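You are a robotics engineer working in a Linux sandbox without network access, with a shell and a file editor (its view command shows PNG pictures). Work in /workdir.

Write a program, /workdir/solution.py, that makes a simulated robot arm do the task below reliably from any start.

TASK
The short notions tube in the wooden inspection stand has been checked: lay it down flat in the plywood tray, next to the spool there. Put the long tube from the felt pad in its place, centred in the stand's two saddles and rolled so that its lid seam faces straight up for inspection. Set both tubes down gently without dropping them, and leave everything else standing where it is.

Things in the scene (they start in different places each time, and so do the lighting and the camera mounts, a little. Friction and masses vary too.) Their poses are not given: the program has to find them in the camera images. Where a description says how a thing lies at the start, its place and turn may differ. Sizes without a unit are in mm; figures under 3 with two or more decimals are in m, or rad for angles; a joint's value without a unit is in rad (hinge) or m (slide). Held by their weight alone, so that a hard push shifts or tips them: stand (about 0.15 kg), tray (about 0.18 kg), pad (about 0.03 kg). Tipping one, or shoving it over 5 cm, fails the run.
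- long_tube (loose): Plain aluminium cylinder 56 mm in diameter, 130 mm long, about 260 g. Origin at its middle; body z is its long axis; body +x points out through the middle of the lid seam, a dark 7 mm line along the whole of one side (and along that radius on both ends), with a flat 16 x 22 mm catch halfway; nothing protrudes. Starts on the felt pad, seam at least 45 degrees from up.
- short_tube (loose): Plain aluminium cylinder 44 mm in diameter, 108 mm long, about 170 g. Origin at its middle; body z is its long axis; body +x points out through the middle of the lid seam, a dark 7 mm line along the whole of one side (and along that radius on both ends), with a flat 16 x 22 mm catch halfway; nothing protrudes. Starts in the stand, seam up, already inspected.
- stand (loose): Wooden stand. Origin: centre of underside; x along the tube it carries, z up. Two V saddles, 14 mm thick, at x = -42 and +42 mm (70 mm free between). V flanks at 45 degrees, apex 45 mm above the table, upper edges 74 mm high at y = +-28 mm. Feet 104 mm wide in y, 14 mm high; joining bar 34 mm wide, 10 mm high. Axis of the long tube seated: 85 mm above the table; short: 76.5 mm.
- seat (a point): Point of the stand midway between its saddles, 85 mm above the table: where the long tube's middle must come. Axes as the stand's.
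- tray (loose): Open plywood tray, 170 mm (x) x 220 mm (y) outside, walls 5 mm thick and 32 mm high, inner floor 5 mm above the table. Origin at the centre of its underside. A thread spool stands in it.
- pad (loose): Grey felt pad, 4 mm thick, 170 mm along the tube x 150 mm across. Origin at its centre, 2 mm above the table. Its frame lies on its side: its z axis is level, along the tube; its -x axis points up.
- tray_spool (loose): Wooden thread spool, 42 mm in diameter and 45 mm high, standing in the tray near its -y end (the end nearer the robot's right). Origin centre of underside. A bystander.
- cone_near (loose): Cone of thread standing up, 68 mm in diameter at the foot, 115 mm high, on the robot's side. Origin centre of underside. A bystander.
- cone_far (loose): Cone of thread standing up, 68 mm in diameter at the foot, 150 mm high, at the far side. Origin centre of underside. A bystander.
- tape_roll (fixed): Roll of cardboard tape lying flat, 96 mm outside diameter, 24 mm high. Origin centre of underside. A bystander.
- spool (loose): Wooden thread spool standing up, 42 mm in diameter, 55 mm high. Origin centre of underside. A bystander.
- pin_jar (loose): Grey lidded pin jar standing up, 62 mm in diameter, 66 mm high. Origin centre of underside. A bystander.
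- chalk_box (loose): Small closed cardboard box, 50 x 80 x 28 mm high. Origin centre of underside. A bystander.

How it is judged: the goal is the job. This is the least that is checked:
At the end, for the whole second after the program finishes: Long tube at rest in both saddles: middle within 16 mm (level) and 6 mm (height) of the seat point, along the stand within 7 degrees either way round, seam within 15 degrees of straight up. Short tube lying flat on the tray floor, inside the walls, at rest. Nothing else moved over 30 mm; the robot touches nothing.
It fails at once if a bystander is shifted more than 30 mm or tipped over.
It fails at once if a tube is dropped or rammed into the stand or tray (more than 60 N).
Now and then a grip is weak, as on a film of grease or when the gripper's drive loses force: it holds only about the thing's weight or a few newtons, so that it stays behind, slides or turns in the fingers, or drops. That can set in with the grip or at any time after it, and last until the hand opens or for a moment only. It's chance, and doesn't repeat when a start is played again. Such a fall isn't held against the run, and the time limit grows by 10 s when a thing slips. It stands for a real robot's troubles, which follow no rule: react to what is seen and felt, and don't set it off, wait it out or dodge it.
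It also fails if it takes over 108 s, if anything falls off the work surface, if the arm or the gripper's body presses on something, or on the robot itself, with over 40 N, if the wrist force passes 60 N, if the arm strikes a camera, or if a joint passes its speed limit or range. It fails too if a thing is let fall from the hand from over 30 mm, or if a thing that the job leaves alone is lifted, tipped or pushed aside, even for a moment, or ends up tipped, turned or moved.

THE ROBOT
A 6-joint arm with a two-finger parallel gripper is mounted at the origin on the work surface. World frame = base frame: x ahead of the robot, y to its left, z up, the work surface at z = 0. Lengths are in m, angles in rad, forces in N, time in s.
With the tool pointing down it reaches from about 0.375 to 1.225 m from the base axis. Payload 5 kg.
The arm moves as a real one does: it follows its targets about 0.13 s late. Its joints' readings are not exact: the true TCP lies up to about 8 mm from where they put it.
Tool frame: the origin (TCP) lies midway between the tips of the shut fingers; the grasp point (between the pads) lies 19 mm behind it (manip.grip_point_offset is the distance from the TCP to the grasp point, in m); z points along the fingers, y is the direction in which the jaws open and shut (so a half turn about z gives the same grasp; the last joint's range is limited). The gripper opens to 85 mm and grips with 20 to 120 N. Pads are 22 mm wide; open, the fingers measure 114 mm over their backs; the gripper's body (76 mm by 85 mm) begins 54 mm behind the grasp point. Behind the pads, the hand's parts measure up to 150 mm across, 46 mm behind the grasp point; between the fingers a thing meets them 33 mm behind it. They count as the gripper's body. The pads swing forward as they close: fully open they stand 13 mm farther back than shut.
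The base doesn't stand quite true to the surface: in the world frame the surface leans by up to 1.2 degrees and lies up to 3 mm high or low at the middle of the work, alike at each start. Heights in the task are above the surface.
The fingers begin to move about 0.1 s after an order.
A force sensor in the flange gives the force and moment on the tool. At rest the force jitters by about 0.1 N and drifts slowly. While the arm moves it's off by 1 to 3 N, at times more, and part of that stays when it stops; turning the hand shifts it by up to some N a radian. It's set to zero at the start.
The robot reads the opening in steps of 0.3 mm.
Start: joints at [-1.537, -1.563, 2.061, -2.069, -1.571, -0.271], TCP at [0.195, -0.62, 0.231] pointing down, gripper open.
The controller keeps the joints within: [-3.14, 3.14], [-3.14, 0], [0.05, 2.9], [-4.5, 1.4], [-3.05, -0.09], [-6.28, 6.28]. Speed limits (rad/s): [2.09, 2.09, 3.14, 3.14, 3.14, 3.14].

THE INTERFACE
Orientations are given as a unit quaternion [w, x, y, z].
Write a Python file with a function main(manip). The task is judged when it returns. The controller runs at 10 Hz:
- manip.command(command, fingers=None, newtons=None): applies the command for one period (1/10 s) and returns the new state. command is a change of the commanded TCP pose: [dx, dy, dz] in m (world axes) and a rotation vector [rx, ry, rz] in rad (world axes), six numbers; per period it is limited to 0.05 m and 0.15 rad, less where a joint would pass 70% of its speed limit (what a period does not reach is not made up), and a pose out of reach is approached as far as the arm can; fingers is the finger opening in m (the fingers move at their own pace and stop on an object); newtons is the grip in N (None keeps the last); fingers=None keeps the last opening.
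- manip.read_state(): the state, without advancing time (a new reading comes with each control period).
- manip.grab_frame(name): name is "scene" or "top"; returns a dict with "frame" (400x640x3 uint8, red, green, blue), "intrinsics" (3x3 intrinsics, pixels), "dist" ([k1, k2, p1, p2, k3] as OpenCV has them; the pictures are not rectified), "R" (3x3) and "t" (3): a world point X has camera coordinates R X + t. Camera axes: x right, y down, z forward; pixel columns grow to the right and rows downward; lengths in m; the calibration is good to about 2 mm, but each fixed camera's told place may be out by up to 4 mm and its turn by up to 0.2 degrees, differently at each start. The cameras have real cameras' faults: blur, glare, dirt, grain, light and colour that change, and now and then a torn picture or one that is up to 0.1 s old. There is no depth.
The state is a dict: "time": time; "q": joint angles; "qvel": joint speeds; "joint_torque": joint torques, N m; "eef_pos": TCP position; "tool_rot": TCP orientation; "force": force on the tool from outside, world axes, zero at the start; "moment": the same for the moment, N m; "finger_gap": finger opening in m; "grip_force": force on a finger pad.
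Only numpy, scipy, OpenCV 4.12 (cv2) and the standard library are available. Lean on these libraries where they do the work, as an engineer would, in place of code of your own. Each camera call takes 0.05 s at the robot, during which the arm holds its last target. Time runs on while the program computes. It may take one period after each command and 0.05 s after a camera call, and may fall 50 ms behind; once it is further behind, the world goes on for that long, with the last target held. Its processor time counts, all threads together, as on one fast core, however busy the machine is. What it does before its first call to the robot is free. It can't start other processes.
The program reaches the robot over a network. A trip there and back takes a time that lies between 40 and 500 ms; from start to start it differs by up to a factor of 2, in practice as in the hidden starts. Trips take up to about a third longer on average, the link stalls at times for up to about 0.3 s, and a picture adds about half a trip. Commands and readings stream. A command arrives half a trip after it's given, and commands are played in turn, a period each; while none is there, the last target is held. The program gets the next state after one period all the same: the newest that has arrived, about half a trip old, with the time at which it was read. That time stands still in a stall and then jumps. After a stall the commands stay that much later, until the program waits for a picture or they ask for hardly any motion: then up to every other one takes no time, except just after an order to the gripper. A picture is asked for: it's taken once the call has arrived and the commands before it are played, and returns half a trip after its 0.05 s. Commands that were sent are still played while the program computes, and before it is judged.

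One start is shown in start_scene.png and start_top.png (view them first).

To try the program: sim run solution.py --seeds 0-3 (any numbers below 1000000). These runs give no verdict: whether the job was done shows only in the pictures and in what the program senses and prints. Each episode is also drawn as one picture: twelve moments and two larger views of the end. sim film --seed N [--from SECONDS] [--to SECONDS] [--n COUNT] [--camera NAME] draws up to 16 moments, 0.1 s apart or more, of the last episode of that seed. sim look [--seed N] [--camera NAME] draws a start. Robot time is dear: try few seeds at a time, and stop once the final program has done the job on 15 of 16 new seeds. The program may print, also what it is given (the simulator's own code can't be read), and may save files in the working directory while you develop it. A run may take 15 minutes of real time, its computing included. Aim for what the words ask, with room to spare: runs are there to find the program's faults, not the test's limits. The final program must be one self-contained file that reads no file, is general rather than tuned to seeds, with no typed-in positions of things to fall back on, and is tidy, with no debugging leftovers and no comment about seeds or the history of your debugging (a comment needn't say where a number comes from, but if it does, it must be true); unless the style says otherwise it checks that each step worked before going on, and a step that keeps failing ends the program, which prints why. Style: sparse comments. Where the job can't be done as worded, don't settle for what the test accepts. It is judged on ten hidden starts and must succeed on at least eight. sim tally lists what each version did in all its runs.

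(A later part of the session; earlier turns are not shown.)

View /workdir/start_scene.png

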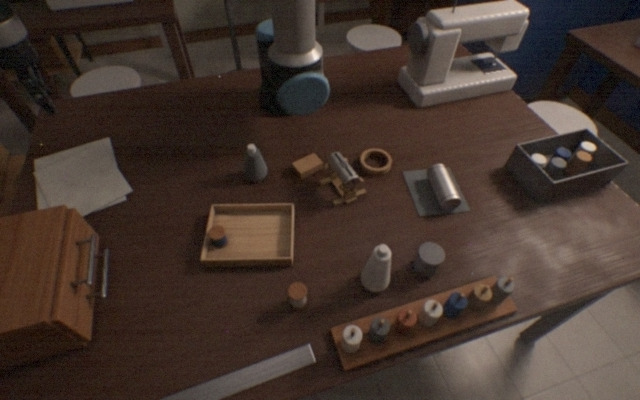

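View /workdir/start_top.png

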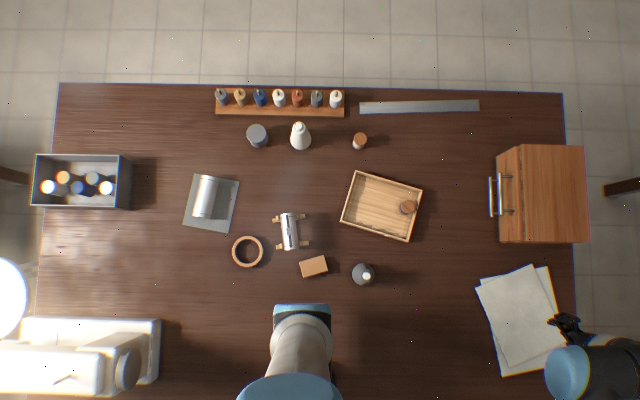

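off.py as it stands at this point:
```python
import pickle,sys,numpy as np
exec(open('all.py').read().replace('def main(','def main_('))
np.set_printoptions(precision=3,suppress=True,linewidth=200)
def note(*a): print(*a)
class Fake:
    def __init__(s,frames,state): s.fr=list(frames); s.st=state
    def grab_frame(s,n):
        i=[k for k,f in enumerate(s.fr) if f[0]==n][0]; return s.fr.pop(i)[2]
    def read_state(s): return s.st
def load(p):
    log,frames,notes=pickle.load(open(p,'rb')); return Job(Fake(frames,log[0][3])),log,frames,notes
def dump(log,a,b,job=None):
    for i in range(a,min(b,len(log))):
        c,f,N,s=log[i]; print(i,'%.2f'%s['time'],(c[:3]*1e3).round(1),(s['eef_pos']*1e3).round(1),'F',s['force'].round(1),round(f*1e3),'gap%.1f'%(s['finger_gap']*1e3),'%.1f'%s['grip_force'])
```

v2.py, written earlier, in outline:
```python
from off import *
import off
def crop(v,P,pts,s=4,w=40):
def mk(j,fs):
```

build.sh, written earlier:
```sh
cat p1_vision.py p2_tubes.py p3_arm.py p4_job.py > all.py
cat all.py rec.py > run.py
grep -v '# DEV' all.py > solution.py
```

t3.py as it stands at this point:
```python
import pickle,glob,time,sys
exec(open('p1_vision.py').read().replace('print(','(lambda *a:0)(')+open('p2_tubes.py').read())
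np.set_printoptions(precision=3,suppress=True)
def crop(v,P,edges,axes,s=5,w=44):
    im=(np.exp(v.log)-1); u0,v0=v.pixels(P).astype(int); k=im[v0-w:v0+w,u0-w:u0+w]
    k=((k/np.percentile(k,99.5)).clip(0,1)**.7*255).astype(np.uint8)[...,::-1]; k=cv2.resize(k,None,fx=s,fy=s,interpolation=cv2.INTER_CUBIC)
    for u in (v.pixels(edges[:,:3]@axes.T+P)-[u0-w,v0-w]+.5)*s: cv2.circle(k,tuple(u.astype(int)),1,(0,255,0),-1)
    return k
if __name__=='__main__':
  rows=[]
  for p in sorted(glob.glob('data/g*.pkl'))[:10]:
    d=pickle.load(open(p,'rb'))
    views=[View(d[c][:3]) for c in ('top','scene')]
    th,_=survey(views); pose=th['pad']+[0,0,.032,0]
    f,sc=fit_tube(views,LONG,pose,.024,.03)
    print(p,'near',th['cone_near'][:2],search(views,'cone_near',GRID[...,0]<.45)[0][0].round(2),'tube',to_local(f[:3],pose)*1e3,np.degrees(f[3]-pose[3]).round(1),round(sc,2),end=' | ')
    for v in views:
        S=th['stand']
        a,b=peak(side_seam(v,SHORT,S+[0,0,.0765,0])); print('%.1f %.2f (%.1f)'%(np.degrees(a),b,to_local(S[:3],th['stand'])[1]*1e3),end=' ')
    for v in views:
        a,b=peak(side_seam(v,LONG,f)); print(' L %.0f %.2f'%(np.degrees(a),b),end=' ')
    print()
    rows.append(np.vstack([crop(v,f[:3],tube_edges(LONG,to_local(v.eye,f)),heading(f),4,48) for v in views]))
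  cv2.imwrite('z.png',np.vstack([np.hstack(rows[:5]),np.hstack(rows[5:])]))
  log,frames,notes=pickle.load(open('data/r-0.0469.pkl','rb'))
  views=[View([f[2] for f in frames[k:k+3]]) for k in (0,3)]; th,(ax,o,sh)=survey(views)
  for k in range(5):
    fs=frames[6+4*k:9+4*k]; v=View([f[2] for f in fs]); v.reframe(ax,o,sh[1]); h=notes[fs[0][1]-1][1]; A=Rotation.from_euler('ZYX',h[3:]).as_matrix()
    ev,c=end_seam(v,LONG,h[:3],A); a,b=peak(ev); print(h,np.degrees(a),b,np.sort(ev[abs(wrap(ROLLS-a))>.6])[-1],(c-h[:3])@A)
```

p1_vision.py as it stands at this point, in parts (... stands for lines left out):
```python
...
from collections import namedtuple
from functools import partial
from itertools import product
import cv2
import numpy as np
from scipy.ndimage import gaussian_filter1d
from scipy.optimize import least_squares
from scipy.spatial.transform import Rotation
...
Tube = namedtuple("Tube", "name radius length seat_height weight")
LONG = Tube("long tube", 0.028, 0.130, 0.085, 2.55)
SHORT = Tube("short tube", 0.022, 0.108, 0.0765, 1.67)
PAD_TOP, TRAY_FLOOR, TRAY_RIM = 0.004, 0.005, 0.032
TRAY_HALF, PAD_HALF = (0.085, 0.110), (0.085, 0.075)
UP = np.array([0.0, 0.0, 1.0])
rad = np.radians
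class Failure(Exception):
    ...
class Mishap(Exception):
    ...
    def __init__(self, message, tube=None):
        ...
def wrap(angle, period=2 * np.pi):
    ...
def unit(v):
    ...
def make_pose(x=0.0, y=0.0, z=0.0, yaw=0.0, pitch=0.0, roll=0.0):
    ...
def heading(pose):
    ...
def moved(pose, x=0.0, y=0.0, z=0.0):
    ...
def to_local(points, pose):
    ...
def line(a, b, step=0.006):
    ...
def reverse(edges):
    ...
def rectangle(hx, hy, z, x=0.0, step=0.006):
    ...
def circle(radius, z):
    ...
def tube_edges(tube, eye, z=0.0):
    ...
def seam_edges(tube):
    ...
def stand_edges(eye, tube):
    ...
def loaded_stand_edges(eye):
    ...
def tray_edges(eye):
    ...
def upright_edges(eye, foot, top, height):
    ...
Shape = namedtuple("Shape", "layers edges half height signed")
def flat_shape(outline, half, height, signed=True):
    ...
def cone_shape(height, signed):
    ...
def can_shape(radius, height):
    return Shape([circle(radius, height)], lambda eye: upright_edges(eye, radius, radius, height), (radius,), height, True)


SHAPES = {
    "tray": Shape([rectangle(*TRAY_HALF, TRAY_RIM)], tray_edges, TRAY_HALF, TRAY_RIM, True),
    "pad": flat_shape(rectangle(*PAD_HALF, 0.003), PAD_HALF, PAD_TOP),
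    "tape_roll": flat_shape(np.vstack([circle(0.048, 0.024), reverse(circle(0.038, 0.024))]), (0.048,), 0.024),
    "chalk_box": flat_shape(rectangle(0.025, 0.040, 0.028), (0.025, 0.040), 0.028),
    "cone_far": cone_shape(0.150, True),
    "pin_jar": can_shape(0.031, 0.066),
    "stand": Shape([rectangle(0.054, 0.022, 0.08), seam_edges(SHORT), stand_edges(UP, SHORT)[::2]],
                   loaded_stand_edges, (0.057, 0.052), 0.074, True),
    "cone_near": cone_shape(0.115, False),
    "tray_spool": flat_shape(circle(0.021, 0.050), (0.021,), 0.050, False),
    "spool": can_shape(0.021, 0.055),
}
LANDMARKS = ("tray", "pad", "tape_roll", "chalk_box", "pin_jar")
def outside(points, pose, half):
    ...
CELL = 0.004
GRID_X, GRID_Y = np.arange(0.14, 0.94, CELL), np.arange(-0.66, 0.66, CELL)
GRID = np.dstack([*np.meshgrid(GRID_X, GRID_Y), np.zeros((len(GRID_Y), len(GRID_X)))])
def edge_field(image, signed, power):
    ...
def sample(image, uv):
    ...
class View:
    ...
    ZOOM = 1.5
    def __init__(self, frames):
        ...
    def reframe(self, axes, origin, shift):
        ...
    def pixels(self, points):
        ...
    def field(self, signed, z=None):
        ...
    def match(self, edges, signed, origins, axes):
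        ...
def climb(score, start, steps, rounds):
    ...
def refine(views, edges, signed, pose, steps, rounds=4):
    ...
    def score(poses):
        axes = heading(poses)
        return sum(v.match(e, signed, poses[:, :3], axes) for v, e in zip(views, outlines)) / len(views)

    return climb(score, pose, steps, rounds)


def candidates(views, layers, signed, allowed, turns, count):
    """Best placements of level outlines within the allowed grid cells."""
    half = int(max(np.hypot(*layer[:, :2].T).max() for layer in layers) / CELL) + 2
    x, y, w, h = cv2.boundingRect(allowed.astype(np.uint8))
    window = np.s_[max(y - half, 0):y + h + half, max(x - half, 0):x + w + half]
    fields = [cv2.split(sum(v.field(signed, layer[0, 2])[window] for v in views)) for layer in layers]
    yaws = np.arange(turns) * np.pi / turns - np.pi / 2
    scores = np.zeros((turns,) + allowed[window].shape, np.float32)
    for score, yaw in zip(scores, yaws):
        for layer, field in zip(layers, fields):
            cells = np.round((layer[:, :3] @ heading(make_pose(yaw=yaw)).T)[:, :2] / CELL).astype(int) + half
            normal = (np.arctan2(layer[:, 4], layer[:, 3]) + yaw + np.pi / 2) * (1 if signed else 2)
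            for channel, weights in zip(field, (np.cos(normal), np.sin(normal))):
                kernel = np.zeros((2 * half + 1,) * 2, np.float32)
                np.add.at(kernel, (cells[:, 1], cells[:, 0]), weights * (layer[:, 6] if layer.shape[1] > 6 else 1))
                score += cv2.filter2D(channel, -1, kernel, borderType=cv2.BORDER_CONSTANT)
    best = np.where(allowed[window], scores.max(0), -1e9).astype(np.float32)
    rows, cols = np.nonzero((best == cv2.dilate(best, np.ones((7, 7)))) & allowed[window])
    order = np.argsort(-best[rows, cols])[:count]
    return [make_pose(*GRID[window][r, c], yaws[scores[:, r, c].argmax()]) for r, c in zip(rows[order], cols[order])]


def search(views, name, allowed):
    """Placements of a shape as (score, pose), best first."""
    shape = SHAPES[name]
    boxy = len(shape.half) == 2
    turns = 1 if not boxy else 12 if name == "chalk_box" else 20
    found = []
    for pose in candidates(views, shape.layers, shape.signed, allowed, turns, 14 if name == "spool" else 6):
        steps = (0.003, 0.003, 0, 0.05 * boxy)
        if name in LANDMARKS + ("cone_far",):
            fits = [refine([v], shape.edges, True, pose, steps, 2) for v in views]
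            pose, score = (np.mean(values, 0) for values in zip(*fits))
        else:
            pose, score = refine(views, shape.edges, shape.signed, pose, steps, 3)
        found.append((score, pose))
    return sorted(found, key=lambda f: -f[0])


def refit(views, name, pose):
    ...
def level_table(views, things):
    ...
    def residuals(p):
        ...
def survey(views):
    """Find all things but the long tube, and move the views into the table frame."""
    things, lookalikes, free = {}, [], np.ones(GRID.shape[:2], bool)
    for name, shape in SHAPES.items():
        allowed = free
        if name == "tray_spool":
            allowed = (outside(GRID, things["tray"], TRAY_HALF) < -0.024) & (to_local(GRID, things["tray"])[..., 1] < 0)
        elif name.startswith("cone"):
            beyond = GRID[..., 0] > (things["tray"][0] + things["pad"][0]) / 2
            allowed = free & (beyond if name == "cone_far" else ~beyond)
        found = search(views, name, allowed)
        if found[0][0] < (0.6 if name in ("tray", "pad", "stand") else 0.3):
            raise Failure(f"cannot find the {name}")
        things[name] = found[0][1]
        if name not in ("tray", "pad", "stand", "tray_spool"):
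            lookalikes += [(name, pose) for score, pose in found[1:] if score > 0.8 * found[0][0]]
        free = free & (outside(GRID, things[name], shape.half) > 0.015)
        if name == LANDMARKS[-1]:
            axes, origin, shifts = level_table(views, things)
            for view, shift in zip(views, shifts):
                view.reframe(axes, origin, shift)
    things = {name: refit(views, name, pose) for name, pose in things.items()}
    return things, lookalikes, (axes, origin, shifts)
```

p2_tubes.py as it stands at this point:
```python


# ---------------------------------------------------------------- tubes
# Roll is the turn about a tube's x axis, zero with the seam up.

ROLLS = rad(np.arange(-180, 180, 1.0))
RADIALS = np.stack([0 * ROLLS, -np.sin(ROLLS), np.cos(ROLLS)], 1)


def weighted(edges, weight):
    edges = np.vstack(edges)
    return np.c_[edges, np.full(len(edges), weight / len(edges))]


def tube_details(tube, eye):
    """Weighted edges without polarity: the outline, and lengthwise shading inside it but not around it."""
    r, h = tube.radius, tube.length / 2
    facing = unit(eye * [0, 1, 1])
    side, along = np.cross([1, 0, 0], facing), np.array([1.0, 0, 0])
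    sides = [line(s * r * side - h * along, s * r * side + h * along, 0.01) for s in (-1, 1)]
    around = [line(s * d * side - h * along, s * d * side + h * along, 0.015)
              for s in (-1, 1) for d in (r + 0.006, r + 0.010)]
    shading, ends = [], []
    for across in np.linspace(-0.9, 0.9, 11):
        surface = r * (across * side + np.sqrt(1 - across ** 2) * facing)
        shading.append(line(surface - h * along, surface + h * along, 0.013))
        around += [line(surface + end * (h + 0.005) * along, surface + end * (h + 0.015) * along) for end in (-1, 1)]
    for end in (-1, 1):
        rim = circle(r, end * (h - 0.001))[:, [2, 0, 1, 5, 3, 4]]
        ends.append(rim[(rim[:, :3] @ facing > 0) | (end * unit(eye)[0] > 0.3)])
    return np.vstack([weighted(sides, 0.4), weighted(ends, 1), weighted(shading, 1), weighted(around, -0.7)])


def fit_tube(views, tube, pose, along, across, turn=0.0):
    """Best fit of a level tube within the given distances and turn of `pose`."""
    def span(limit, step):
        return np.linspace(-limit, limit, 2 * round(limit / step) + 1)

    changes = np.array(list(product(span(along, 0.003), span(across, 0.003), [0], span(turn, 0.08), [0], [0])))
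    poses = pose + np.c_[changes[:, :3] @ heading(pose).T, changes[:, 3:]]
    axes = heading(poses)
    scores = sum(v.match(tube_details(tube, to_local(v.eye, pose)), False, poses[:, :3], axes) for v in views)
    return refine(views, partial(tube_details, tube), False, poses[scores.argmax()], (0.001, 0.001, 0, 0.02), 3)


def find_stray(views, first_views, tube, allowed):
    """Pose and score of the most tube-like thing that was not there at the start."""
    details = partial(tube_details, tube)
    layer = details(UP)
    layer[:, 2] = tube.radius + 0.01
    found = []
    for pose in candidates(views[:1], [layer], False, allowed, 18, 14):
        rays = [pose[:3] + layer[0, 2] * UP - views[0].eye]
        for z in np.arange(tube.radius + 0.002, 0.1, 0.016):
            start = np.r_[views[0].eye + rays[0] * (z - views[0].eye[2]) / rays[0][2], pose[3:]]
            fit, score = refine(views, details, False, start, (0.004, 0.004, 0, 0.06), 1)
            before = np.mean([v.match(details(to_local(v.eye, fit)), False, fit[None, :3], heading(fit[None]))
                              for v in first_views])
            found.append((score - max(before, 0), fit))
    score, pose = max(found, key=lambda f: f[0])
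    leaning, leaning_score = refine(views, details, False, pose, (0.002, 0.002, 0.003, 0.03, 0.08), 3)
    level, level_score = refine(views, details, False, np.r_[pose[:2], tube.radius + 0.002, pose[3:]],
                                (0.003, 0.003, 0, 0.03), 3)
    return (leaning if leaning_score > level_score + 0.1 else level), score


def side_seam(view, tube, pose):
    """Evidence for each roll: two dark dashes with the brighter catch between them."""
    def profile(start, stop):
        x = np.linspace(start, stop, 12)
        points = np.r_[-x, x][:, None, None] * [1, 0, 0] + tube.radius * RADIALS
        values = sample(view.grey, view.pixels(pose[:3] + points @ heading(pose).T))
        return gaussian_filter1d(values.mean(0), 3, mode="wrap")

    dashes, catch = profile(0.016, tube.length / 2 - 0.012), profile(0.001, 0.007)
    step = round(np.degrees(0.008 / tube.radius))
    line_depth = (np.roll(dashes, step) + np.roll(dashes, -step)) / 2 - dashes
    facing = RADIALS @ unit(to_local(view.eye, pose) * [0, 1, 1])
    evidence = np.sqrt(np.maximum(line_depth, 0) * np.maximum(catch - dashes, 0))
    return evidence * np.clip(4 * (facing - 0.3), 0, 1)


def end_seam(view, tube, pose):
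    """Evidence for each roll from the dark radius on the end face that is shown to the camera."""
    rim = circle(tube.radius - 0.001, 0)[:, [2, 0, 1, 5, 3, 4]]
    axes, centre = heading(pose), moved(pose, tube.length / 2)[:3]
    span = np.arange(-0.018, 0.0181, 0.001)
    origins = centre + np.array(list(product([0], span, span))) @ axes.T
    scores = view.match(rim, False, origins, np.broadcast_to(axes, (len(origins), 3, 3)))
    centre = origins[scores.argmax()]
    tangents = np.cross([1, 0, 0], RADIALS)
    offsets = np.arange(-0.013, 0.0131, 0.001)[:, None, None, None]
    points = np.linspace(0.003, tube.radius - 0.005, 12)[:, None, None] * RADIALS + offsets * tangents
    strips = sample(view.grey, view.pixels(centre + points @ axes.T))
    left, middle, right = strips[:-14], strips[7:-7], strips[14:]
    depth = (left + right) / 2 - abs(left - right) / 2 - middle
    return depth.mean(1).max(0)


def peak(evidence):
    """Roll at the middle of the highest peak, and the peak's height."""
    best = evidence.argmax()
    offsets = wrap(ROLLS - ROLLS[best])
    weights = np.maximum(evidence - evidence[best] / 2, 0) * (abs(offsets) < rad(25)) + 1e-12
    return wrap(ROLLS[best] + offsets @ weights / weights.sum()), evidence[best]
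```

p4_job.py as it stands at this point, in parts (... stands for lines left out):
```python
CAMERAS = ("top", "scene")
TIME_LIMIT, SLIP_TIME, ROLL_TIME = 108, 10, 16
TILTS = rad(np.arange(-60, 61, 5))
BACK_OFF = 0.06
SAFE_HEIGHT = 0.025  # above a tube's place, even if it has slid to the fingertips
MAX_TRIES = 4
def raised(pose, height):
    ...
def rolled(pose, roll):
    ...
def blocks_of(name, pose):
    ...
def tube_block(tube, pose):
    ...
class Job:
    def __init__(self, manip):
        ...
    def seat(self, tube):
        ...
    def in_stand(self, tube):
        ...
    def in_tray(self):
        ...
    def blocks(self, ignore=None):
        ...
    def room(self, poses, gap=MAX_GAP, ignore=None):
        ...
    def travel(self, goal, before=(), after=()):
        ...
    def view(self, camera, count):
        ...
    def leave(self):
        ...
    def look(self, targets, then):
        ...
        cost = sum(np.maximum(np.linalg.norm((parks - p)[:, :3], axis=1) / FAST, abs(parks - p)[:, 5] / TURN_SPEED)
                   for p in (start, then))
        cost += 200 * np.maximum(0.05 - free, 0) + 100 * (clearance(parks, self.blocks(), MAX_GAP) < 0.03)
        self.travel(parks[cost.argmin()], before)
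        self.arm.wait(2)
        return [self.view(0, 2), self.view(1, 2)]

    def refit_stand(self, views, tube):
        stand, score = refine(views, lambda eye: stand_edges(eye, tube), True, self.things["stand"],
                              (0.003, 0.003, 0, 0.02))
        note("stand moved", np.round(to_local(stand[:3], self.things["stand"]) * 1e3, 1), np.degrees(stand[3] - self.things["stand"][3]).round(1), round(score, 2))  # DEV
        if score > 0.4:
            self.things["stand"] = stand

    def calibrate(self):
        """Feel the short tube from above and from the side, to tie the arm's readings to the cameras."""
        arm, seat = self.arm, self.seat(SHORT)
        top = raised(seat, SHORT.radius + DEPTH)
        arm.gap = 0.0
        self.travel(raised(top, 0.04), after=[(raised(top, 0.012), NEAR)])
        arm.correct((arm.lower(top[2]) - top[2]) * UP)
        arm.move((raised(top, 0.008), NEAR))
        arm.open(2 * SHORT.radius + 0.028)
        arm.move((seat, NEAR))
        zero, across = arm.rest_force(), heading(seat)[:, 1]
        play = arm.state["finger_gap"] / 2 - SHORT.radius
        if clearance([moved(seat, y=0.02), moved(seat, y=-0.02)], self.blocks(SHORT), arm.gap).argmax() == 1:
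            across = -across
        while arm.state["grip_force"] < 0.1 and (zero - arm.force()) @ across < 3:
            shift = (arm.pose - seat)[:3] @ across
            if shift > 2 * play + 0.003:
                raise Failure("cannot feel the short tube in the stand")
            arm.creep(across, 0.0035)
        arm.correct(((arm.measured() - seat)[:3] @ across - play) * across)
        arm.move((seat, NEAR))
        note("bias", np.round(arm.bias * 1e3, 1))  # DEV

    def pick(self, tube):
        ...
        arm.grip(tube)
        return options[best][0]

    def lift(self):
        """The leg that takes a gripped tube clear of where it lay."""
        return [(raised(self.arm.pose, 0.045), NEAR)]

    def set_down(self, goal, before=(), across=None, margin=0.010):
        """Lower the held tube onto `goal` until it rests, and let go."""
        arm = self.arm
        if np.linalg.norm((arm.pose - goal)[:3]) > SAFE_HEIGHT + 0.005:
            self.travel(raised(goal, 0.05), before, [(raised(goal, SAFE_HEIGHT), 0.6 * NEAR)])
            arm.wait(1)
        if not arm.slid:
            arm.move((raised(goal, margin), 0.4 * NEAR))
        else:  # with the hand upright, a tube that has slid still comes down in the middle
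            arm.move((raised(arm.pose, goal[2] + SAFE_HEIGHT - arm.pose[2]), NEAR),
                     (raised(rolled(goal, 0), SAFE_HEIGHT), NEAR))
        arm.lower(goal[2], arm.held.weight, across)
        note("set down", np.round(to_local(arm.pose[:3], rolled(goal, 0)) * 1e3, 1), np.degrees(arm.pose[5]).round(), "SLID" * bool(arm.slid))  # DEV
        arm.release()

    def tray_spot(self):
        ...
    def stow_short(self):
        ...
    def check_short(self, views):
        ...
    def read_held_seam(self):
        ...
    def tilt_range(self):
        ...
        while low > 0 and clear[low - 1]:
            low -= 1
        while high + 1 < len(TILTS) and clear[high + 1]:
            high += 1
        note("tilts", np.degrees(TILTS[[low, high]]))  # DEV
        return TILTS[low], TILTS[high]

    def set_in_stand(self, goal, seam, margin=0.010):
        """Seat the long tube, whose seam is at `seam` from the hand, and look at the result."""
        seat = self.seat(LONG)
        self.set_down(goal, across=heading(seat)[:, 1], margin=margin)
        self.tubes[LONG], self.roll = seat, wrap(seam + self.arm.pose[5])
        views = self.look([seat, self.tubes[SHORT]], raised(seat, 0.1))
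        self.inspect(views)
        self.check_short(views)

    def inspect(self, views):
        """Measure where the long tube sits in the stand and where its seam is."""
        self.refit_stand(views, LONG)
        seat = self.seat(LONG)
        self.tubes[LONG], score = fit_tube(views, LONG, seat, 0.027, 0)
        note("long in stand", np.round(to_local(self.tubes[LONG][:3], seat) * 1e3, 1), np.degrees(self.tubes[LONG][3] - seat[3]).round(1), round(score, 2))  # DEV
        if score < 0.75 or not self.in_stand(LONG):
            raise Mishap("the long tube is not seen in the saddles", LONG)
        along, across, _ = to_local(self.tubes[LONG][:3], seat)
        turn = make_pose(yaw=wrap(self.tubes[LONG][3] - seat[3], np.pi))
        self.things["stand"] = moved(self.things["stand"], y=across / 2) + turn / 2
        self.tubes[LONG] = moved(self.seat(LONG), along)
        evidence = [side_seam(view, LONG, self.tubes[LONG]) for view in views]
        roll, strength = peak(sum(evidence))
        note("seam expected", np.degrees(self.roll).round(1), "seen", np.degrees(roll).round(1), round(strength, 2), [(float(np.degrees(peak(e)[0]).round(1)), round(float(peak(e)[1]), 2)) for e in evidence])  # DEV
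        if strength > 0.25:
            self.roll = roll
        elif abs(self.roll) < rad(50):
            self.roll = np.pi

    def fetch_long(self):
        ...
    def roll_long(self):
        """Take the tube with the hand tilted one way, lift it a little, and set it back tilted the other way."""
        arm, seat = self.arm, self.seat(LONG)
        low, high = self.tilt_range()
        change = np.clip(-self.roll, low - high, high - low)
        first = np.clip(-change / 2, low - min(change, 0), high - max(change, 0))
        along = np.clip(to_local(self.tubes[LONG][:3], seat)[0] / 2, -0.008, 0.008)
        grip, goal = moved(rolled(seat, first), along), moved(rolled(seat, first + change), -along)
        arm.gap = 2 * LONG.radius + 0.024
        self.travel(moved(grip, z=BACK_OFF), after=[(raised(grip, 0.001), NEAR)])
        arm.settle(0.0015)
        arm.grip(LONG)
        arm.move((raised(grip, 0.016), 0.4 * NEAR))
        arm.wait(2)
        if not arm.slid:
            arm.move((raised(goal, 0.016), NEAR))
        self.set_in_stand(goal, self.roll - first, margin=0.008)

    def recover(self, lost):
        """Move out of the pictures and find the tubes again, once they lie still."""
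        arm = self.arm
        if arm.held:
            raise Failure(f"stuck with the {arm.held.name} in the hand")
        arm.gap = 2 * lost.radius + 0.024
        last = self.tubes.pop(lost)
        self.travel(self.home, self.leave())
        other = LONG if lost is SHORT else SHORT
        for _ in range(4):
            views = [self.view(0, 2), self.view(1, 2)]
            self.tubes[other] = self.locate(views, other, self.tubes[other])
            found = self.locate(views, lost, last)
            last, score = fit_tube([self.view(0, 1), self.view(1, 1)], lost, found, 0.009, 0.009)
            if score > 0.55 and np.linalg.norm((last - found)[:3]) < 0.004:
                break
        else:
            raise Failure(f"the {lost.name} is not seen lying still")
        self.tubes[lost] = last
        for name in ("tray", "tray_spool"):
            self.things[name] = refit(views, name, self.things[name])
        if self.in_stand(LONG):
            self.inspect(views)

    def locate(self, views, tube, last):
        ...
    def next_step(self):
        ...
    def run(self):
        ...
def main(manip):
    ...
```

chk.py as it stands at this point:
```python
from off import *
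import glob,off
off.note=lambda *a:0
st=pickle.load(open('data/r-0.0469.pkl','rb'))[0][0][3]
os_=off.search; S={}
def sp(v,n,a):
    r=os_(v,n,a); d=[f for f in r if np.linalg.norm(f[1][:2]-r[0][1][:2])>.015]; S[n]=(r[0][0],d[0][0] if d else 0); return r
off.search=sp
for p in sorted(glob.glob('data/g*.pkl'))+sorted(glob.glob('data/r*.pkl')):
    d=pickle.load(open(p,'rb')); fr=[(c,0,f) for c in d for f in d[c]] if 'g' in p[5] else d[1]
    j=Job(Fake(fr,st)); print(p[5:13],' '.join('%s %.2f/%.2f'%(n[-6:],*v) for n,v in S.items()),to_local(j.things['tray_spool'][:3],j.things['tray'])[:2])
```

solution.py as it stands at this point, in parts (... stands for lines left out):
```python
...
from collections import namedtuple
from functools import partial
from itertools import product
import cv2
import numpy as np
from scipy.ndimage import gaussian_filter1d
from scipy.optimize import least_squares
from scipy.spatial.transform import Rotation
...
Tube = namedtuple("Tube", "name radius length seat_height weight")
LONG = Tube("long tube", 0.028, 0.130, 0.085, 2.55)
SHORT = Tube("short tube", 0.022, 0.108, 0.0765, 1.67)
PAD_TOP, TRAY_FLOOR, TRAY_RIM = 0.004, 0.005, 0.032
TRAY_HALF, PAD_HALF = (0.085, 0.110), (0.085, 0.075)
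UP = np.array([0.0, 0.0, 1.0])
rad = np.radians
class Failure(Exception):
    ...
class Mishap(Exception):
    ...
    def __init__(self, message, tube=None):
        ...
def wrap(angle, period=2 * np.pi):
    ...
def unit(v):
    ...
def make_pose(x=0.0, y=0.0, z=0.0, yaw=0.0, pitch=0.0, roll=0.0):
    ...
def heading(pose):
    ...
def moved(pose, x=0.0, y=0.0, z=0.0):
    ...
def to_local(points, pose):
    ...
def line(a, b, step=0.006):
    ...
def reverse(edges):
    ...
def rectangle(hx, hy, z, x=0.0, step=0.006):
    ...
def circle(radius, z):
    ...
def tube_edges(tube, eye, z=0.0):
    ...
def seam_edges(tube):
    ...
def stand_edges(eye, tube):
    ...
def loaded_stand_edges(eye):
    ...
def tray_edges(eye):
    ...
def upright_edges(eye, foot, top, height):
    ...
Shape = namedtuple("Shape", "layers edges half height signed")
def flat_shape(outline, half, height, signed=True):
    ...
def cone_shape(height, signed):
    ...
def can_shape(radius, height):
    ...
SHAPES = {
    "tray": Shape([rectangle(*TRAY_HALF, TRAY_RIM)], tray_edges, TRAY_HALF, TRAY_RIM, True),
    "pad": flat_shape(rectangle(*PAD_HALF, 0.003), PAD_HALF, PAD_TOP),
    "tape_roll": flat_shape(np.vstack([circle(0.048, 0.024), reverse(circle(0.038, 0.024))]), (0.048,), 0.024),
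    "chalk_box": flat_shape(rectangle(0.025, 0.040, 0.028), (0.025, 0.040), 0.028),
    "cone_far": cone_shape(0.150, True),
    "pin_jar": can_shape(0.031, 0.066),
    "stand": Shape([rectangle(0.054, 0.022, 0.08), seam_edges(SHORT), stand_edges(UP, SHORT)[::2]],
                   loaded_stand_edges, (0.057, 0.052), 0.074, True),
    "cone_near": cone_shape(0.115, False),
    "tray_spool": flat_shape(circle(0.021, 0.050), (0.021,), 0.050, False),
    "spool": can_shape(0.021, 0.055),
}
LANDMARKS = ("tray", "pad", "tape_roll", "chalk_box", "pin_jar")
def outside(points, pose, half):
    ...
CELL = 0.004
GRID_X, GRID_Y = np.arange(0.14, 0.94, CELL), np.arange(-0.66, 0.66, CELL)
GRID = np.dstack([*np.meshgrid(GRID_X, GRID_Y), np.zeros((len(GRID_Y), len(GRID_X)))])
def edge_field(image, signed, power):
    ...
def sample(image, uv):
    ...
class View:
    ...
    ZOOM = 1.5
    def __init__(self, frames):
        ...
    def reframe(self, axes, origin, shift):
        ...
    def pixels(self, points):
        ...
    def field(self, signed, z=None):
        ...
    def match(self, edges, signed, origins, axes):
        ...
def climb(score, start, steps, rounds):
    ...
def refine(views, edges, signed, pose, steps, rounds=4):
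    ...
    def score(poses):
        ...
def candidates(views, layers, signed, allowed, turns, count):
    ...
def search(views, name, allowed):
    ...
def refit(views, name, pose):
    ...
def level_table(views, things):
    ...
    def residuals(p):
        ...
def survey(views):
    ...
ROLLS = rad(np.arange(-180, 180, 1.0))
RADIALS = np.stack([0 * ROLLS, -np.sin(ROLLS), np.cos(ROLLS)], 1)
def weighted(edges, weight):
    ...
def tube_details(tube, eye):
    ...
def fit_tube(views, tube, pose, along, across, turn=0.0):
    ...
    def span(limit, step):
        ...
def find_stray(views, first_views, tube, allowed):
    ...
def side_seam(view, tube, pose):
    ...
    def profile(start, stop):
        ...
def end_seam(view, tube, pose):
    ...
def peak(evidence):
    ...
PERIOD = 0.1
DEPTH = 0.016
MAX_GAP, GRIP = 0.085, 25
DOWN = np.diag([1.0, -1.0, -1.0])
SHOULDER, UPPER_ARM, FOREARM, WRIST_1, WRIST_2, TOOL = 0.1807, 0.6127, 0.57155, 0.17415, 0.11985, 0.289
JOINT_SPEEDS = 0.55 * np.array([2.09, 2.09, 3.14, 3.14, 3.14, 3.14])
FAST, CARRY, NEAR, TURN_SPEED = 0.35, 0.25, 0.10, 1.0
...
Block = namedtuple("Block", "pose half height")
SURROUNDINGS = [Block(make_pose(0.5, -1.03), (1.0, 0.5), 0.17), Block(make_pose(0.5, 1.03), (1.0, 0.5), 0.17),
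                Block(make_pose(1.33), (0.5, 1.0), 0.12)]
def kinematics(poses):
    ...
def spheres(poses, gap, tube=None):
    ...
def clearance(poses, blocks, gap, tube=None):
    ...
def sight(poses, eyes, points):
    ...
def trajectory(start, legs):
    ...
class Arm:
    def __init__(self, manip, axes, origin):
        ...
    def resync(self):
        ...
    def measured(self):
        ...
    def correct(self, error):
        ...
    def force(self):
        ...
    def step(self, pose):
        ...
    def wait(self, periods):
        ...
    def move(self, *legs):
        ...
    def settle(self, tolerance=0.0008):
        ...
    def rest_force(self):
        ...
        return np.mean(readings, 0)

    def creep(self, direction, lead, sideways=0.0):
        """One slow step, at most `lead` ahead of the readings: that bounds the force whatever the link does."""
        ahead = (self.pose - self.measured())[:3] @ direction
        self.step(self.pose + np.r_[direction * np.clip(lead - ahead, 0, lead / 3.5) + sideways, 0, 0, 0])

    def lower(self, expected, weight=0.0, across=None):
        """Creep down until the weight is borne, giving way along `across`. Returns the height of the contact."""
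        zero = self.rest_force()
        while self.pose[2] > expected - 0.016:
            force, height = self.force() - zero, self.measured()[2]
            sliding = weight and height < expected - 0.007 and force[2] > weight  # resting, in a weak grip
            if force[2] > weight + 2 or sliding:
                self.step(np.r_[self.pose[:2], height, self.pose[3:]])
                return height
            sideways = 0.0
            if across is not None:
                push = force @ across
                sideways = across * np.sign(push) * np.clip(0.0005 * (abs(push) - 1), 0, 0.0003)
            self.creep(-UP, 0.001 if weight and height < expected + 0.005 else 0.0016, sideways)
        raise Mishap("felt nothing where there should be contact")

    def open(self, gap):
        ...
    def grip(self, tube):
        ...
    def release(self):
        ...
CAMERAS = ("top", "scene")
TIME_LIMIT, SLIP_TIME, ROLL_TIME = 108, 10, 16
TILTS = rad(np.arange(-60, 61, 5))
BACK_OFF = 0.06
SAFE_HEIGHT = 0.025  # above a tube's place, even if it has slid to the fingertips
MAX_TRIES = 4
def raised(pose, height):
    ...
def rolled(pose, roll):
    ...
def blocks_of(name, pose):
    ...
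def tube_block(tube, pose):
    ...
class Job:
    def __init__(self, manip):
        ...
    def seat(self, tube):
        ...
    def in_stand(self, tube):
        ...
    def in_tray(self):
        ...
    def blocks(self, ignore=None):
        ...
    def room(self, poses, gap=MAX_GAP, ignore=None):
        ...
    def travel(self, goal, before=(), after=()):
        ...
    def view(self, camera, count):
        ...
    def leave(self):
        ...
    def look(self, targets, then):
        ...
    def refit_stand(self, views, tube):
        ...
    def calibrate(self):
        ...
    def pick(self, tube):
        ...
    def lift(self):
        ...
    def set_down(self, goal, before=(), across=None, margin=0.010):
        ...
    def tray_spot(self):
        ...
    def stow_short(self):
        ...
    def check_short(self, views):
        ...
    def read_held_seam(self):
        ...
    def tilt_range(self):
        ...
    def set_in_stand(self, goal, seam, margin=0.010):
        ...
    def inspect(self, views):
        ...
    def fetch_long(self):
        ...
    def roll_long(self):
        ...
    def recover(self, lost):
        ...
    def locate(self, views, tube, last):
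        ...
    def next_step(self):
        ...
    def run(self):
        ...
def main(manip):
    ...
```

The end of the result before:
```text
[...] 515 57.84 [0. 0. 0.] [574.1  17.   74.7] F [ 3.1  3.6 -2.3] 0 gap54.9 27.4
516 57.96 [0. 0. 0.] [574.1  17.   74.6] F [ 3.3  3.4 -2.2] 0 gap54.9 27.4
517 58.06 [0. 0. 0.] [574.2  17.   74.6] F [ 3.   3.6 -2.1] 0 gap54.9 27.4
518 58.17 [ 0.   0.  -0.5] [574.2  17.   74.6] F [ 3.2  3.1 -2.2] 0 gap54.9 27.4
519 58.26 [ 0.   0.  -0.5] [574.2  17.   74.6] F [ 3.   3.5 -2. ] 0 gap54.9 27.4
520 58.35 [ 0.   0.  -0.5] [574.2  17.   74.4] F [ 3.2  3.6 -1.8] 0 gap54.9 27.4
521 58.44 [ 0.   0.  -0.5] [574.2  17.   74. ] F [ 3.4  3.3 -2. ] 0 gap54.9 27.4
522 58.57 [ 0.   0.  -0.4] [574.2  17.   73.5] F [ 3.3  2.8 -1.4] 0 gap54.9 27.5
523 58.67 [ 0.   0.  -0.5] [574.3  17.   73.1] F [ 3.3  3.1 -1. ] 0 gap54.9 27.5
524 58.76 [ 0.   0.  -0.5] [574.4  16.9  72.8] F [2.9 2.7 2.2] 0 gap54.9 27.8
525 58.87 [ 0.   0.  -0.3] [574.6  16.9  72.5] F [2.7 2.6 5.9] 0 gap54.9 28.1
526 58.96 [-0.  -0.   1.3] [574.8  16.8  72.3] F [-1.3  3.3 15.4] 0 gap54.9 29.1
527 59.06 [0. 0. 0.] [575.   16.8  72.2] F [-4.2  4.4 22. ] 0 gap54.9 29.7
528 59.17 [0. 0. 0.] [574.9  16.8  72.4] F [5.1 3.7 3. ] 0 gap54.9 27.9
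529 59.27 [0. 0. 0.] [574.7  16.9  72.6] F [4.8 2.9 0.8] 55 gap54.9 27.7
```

```bash
cd /workdir; python3 - <<'E'
from off import *
log,fr,no=pickle.load(open('data/r-0.0075.pkl','rb'))
t=np.array([l[3]['time'] for l in log]); dump(log,np.searchsorted(t,54.3),np.searchsorted(t,56.2))
E
```

```text
480 54.37 [0. 0. 0.] [573.4  10.9  70. ] F [3.3 2.8 0.4] 80 gap79.9 0.0
481 54.46 [0. 0. 0.] [573.5  10.5  68.4] F [3.5 2.8 0.4] 80 gap79.9 0.0
482 54.57 [0. 0. 0.] [573.6  10.4  67.8] F [3.5 2.6 1. ] 73 gap79.9 0.0
483 54.67 [0. 0. 0.] [573.6  10.4  67.7] F [3.7 2.3 1. ] 66 gap79.9 0.0
484 54.77 [0. 0. 0.] [573.6  10.4  67.7] F [3.2 2.6 0.9] 59 gap73.4 0.0
485 54.87 [0. 0. 0.] [573.7  10.4  67.7] F [3.5 2.5 0.8] 52 gap66.5 0.0
486 54.97 [0. 0. 0.] [573.6  10.4  67.7] F [3.2 2.4 1. ] 0 gap59.4 0.0
487 55.07 [0. 0. 0.] [573.9  10.3  67.9] F [0.5 3.5 7.7] 0 gap55.2 25.1
488 55.15 [0. 0. 0.] [573.9  10.3  67.9] F [1.3 3.3 6.8] 0 gap55.2 25.2
489 55.27 [-0.  -0.   0.5] [573.9  10.3  67.9] F [1.6 3.1 6.6] 0 gap55.2 25.2
490 55.35 [-0.  -0.   1.5] [573.9  10.3  68. ] F [1.7 3.4 6.6] 0 gap55.2 25.2
491 55.46 [-0.1 -0.   2.5] [573.8  10.3  68.1] F [4.  1.7 0.1] 0 gap55.2 26.5
492 55.57 [-0.1 -0.   3.4] [573.5  10.4  68.7] F [ 3.3  3.  -2.1] 0 gap55.2 26.9
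493 55.67 [-0.1 -0.   3.2] [573.3  10.4  70.5] F [ 3.3  3.1 -2.1] 0 gap55.2 26.9
494 55.77 [-0.1 -0.   2.2] [573.3  10.4  73.3] F [ 3.3  3.5 -2.9] 0 gap54.9 26.9
495 55.87 [-0.  -0.   1.2] [573.2  10.4  76.4] F [ 3.5  2.6 -1.9] 0 gap54.9 27.4
496 55.96 [-0.  -0.   0.4] [573.2  10.4  79. ] F [ 2.8  2.5 -3. ] 0 gap54.9 27.4
497 56.07 [0. 0. 0.] [573.2  10.4  81.1] F [ 2.8  3.3 -2.9] 0 gap54.9 27.4
498 56.17 [0. 0. 0.] [573.1  10.4  82. ] F [ 3.2  3.1 -2.8] 0 gap54.9 27.4
```

```bash
cd /workdir; python3 - <<'E'
s=open('p1_vision.py').read()
s=s.replace('''    "cone_near": cone_shape(0.115, False),
''','').replace('''    "pin_jar": can''','''    "cone_near": cone_shape(0.115, False),
    "pin_jar": can''')
s=s.replace('''def search(views, name, allowed):
    """Placements of a shape as (score, pose), best first."""''','''def search(views, name, allowed, levelled):
    """Placements of a shape as (score, pose), best first. Until levelled, the cameras may disagree a little."""''')
s=s.replace('''        if name in LANDMARKS + ("cone_far",):
            fits = [refine([v], shape.edges, True, pose, steps, 2) for v in views]
            pose, score = (np.mean(values, 0) for values in zip(*fits))
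        else:
            pose, score = refine(views, shape.edges, shape.signed, pose, steps, 3)
''','''        if levelled:
            pose, score = refine(views, shape.edges, shape.signed, pose, steps, 3)
        else:
            fits = [refine([v], shape.edges, shape.signed, pose, steps, 2) for v in views]
            pose, score = (np.mean(values, 0) for values in zip(*fits))
''').replace("found = search(views, name, allowed)","found = search(views, name, allowed, LANDMARKS[-1] in things)")
s=s.replace('''def candidates(''','''def scan(views, edges, signed, pose, along, across, turn):
    """Best fit of a model within the given distances and turn of `pose`."""
    def span(limit, step):
        return np.linspace(-limit, limit, 2 * round(limit / step) + 1)

    changes = np.array(list(product(span(along, 0.003), span(across, 0.003), [0], span(turn, 0.08), [0], [0])))
    poses = pose + np.c_[changes[:, :3] @ heading(pose).T, changes[:, 3:]]
    axes = heading(poses)
    scores = sum(v.match(edges(to_local(v.eye, pose)), signed, poses[:, :3], axes) for v in views)
    return refine(views, edges, signed, poses[scores.argmax()], (0.001, 0.001, 0, 0.02), 3)


def candidates(''')
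open('p1_vision.py','w').write(s)
s=open('p2_tubes.py').read()
a=s.index('    """Best fit of a level tube'); b=s.index('def find_stray')
s=s[:a]+'    return scan(views, partial(tube_details, tube), False, pose, along, across, turn)\n\n\n'+s[b:]
s=s.replace('''        rays = [pose[:3] + layer[0, 2] * UP - views[0].eye]
''','''        ray = pose[:3] + layer[0, 2] * UP - views[0].eye
''').replace("rays[0] * (z - views[0].eye[2]) / rays[0][2]","ray * (z - views[0].eye[2]) / ray[2]")
open('p2_tubes.py','w').write(s)
s=open('p4_job.py').read()
a=s.index('    def refit_stand('); b=s.index('    def calibrate(')
s=s[:a]+'''    def refit_stand(self, views, tube):
        """Find the stand's feet again, as seen past a seated tube; a falling tube may have pushed it."""
        feet = partial(stand_edges, tube=tube)
        stand, score = scan(views, feet, True, self.things["stand"], 0.006, 0.012, 0)
        if score < 0.9:
            stand, score = scan(views, feet, True, self.things["stand"], 0.036, 0.06, 0.32)
        note("stand moved", np.round(to_local(stand[:3], self.things["stand"]) * 1e3, 1), np.degrees(stand[3] - self.things["stand"][3]).round(1), round(score, 2))  # DEV
        if score < 0.55:
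            raise Failure("the stand is not seen standing in its place")
        self.things["stand"] = stand

'''+s[b:]
s=s.replace('''            self.tubes[other] = self.locate(''','''            self.refit_stand(views, LONG)
            self.tubes[other] = self.locate(''')
s=s.replace(", across=None, margin=0.010)",", across=None)").replace("raised(goal, margin)","raised(goal, 0.012)").replace("goal, seam, margin=0.010)","goal, seam)").replace(", margin=margin)",")").replace(", margin=0.008)",")")
open('p4_job.py','w').write(s)
E
sh build.sh; sed -i 's/def sp(v,n,a):/def sp(v,n,a,l):/; s/os_(v,n,a)/os_(v,n,a,l)/' chk.py; python3 chk.py | cut -c1-175; python3 - <<'E'
from v2 import *
import off,time
j,log,fr,no=load('data/r-0.0193.pkl'); off.note=print
n=[n for n in no if n[2][0]=='locate'][0]; vs=[mk(j,fr[n[1]-4:n[1]-2]),mk(j,fr[n[1]-2:n[1]])]
t=time.process_time(); j.refit_stand(vs,LONG); print(time.process_time()-t); last=j.tubes.pop(LONG); j.tubes[SHORT]=j.tray_spot(); j.tubes[LONG]=j.locate(vs,LONG,last); print(j.in_stand(LONG))
E
```

```text
g00.pkl tray 1.55/0.78 pad 1.48/0.77 e_roll 1.55/0.50 lk_box 1.59/0.84 ne_far 1.35/0.44 e_near 0.89/0.29 in_jar 1.12/0.63 stand 1.18/0.46 _spool 0.66/0.47 spool 1.31/0.87 [-0.
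g01.pkl tray 1.44/0.77 pad 1.25/0.73 e_roll 1.72/0.47 lk_box 1.70/1.06 ne_far 1.43/0.75 e_near 0.79/0.27 in_jar 1.13/0.80 stand 1.15/0.40 _spool 0.68/0.28 spool 1.29/1.15 [-0.
g02.pkl tray 1.55/0.83 pad 1.47/0.71 e_roll 1.61/0.45 lk_box 1.69/0.88 ne_far 1.48/0.71 e_near 0.68/0.52 in_jar 1.35/0.56 stand 1.28/0.40 _spool 0.71/0.38 spool 1.23/1.02 [-0.
g03.pkl tray 1.32/0.77 pad 1.37/0.77 e_roll 1.60/0.51 lk_box 1.53/1.03 ne_far 1.41/0.70 e_near 0.86/0.26 in_jar 1.25/0.71 stand 0.93/0.36 _spool 0.62/0.30 spool 1.06/1.02 [ 0.
g04.pkl tray 1.13/0.70 pad 1.27/0.72 e_roll 1.52/0.45 lk_box 1.35/1.04 ne_far 1.41/0.68 e_near 0.69/0.29 in_jar 0.95/0.77 stand 0.94/0.43 _spool 0.77/0.19 spool 1.14/0.98 [ 0.
g05.pkl tray 1.23/0.73 pad 1.20/0.62 e_roll 1.44/0.42 lk_box 1.42/0.90 ne_far 1.33/0.60 e_near 0.54/0.33 in_jar 0.99/0.66 stand 0.97/0.36 _spool 0.61/0.48 spool 1.02/0.95 [ 0.
g06.pkl tray 1.07/0.65 pad 1.12/0.64 e_roll 1.20/0.51 lk_box 1.37/0.88 ne_far 1.05/0.55 e_near 0.61/0.43 in_jar 0.92/0.62 stand 0.88/0.42 _spool 0.59/0.26 spool 0.94/0.88 [-0.
g07.pkl tray 1.27/0.72 pad 1.33/0.66 e_roll 1.48/0.48 lk_box 1.48/0.90 ne_far 1.35/0.35 e_near 0.71/0.23 in_jar 1.13/0.72 stand 1.18/0.43 _spool 0.56/0.29 spool 1.26/0.86 [ 0.
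g08.pkl tray 1.27/0.74 pad 1.14/0.66 e_roll 1.42/0.43 lk_box 1.41/0.84 ne_far 1.31/0.69 e_near 0.64/0.27 in_jar 1.05/0.69 stand 0.99/0.35 _spool 0.46/0.26 spool 1.03/0.92 [-0.
g09.pkl tray 1.52/0.86 pad 1.49/0.80 e_roll 1.59/0.51 lk_box 1.67/0.98 ne_far 1.31/0.72 e_near 0.74/0.38 in_jar 1.34/0.72 stand 1.12/0.41 _spool 0.61/0.45 spool 1.24/0.96 [-0.
r-0.0075 tray 1.32/0.78 pad 1.21/0.61 e_roll 1.26/0.41 lk_box 1.39/0.72 ne_far 1.21/0.50 e_near 0.51/0.25 in_jar 1.11/0.62 stand 0.95/0.33 _spool 0.52/0.29 spool 1.09/0.79 [-0
r-0.0127 tray 1.26/0.65 pad 1.26/0.70 e_roll 1.39/0.36 lk_box 1.42/0.83 ne_far 1.15/0.48 e_near 0.60/0.24 in_jar 1.07/0.60 stand 0.83/0.35 _spool 0.53/0.33 spool 1.09/0.93 [-0
r-0.0193 tray 1.41/0.75 pad 1.22/0.55 e_roll 1.55/0.43 lk_box 1.51/0.78 ne_far 1.29/0.72 e_near 0.76/0.22 in_jar 0.93/0.70 stand 1.06/0.38 _spool 0.62/0.43 spool 1.06/0.96 [-0
r-0.0216 tray 1.28/0.69 pad 1.26/0.64 e_roll 1.44/0.44 lk_box 1.44/0.88 ne_far 1.34/0.66 e_near 0.70/0.23 in_jar 1.04/0.58 stand 1.02/0.37 _spool 0.59/0.29 spool 0.93/0.91 [ 0
r-0.0218 tray 1.38/0.73 pad 1.23/0.71 e_roll 1.50/0.42 lk_box 1.45/0.80 ne_far 1.33/0.45 e_near 0.72/0.28 in_jar 1.06/0.66 stand 1.04/0.41 _spool 0.58/0.37 spool 1.10/0.87 [ 0
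r-0.0265 tray 1.12/0.63 pad 1.26/0.71 e_roll 1.51/0.45 lk_box 1.33/1.04 ne_far 1.40/0.69 e_near 0.67/0.28 in_jar 0.96/0.76 stand 0.94/0.42 _spool 0.76/0.19 spool 1.15/0.99 [ 0
r-0.0292 tray 1.28/0.72 pad 1.15/0.67 e_roll 1.42/0.43 lk_box 1.40/0.86 ne_far 1.29/0.68 e_near 0.65/0.35 in_jar 1.05/0.68 stand 0.98/0.34 _spool 0.45/0.27 spool 1.03/0.94 [-0
r-0.0400 tray 1.62/0.75 pad 1.44/0.75 e_roll 1.61/0.44 lk_box 1.58/0.95 ne_far 1.65/0.58 e_near 0.88/0.32 in_jar 1.08/0.67 stand 0.98/0.50 _spool 0.92/0.36 spool 1.19/1.07 [ 0
r-0.0469 tray 1.08/0.66 pad 1.12/0.65 e_roll 1.21/0.52 lk_box 1.37/0.89 ne_far 1.06/0.55 e_near 0.60/0.45 in_jar 0.93/0.61 stand 0.87/0.43 _spool 0.58/0.26 spool 0.95/0.89 [-0
r-0.0478 tray 1.29/0.72 pad 1.29/0.67 e_roll 1.50/0.39 lk_box 1.48/0.96 ne_far 1.36/0.41 e_near 0.69/0.26 in_jar 1.02/0.68 stand 0.81/0.37 _spool 0.63/0.28 spool 1.07/0.94 [ 0
r-0.0561 tray 1.38/0.70 pad 1.38/0.74 e_roll 1.53/0.44 lk_box 1.57/1.03 ne_far 1.44/0.72 e_near 0.66/0.27 in_jar 1.32/0.73 stand 1.13/0.36 _spool 0.63/0.37 spool 1.23/0.97 [ 0
r-0.0587 tray 1.52/0.86 pad 1.49/0.80 e_roll 1.59/0.51 lk_box 1.67/0.99 ne_far 1.31/0.72 e_near 0.74/0.39 in_jar 1.33/0.73 stand 1.12/0.42 _spool 0.60/0.45 spool 1.22/0.98 [-0
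stand moved [ 0.  36.7  0. ] 2.0 1.19
0.20600928899999982
locate long tube [([0.508, -0.382, 0.032, -0.487, 0.0, 0.0], 0.24), ([0.542, 0.336, 0.085, 0.092, 0.02, 0.0], 1.23), ([0.542, 0.336, 0.085, 0.079, 0.0, 0.0], 1.76)]
True
```

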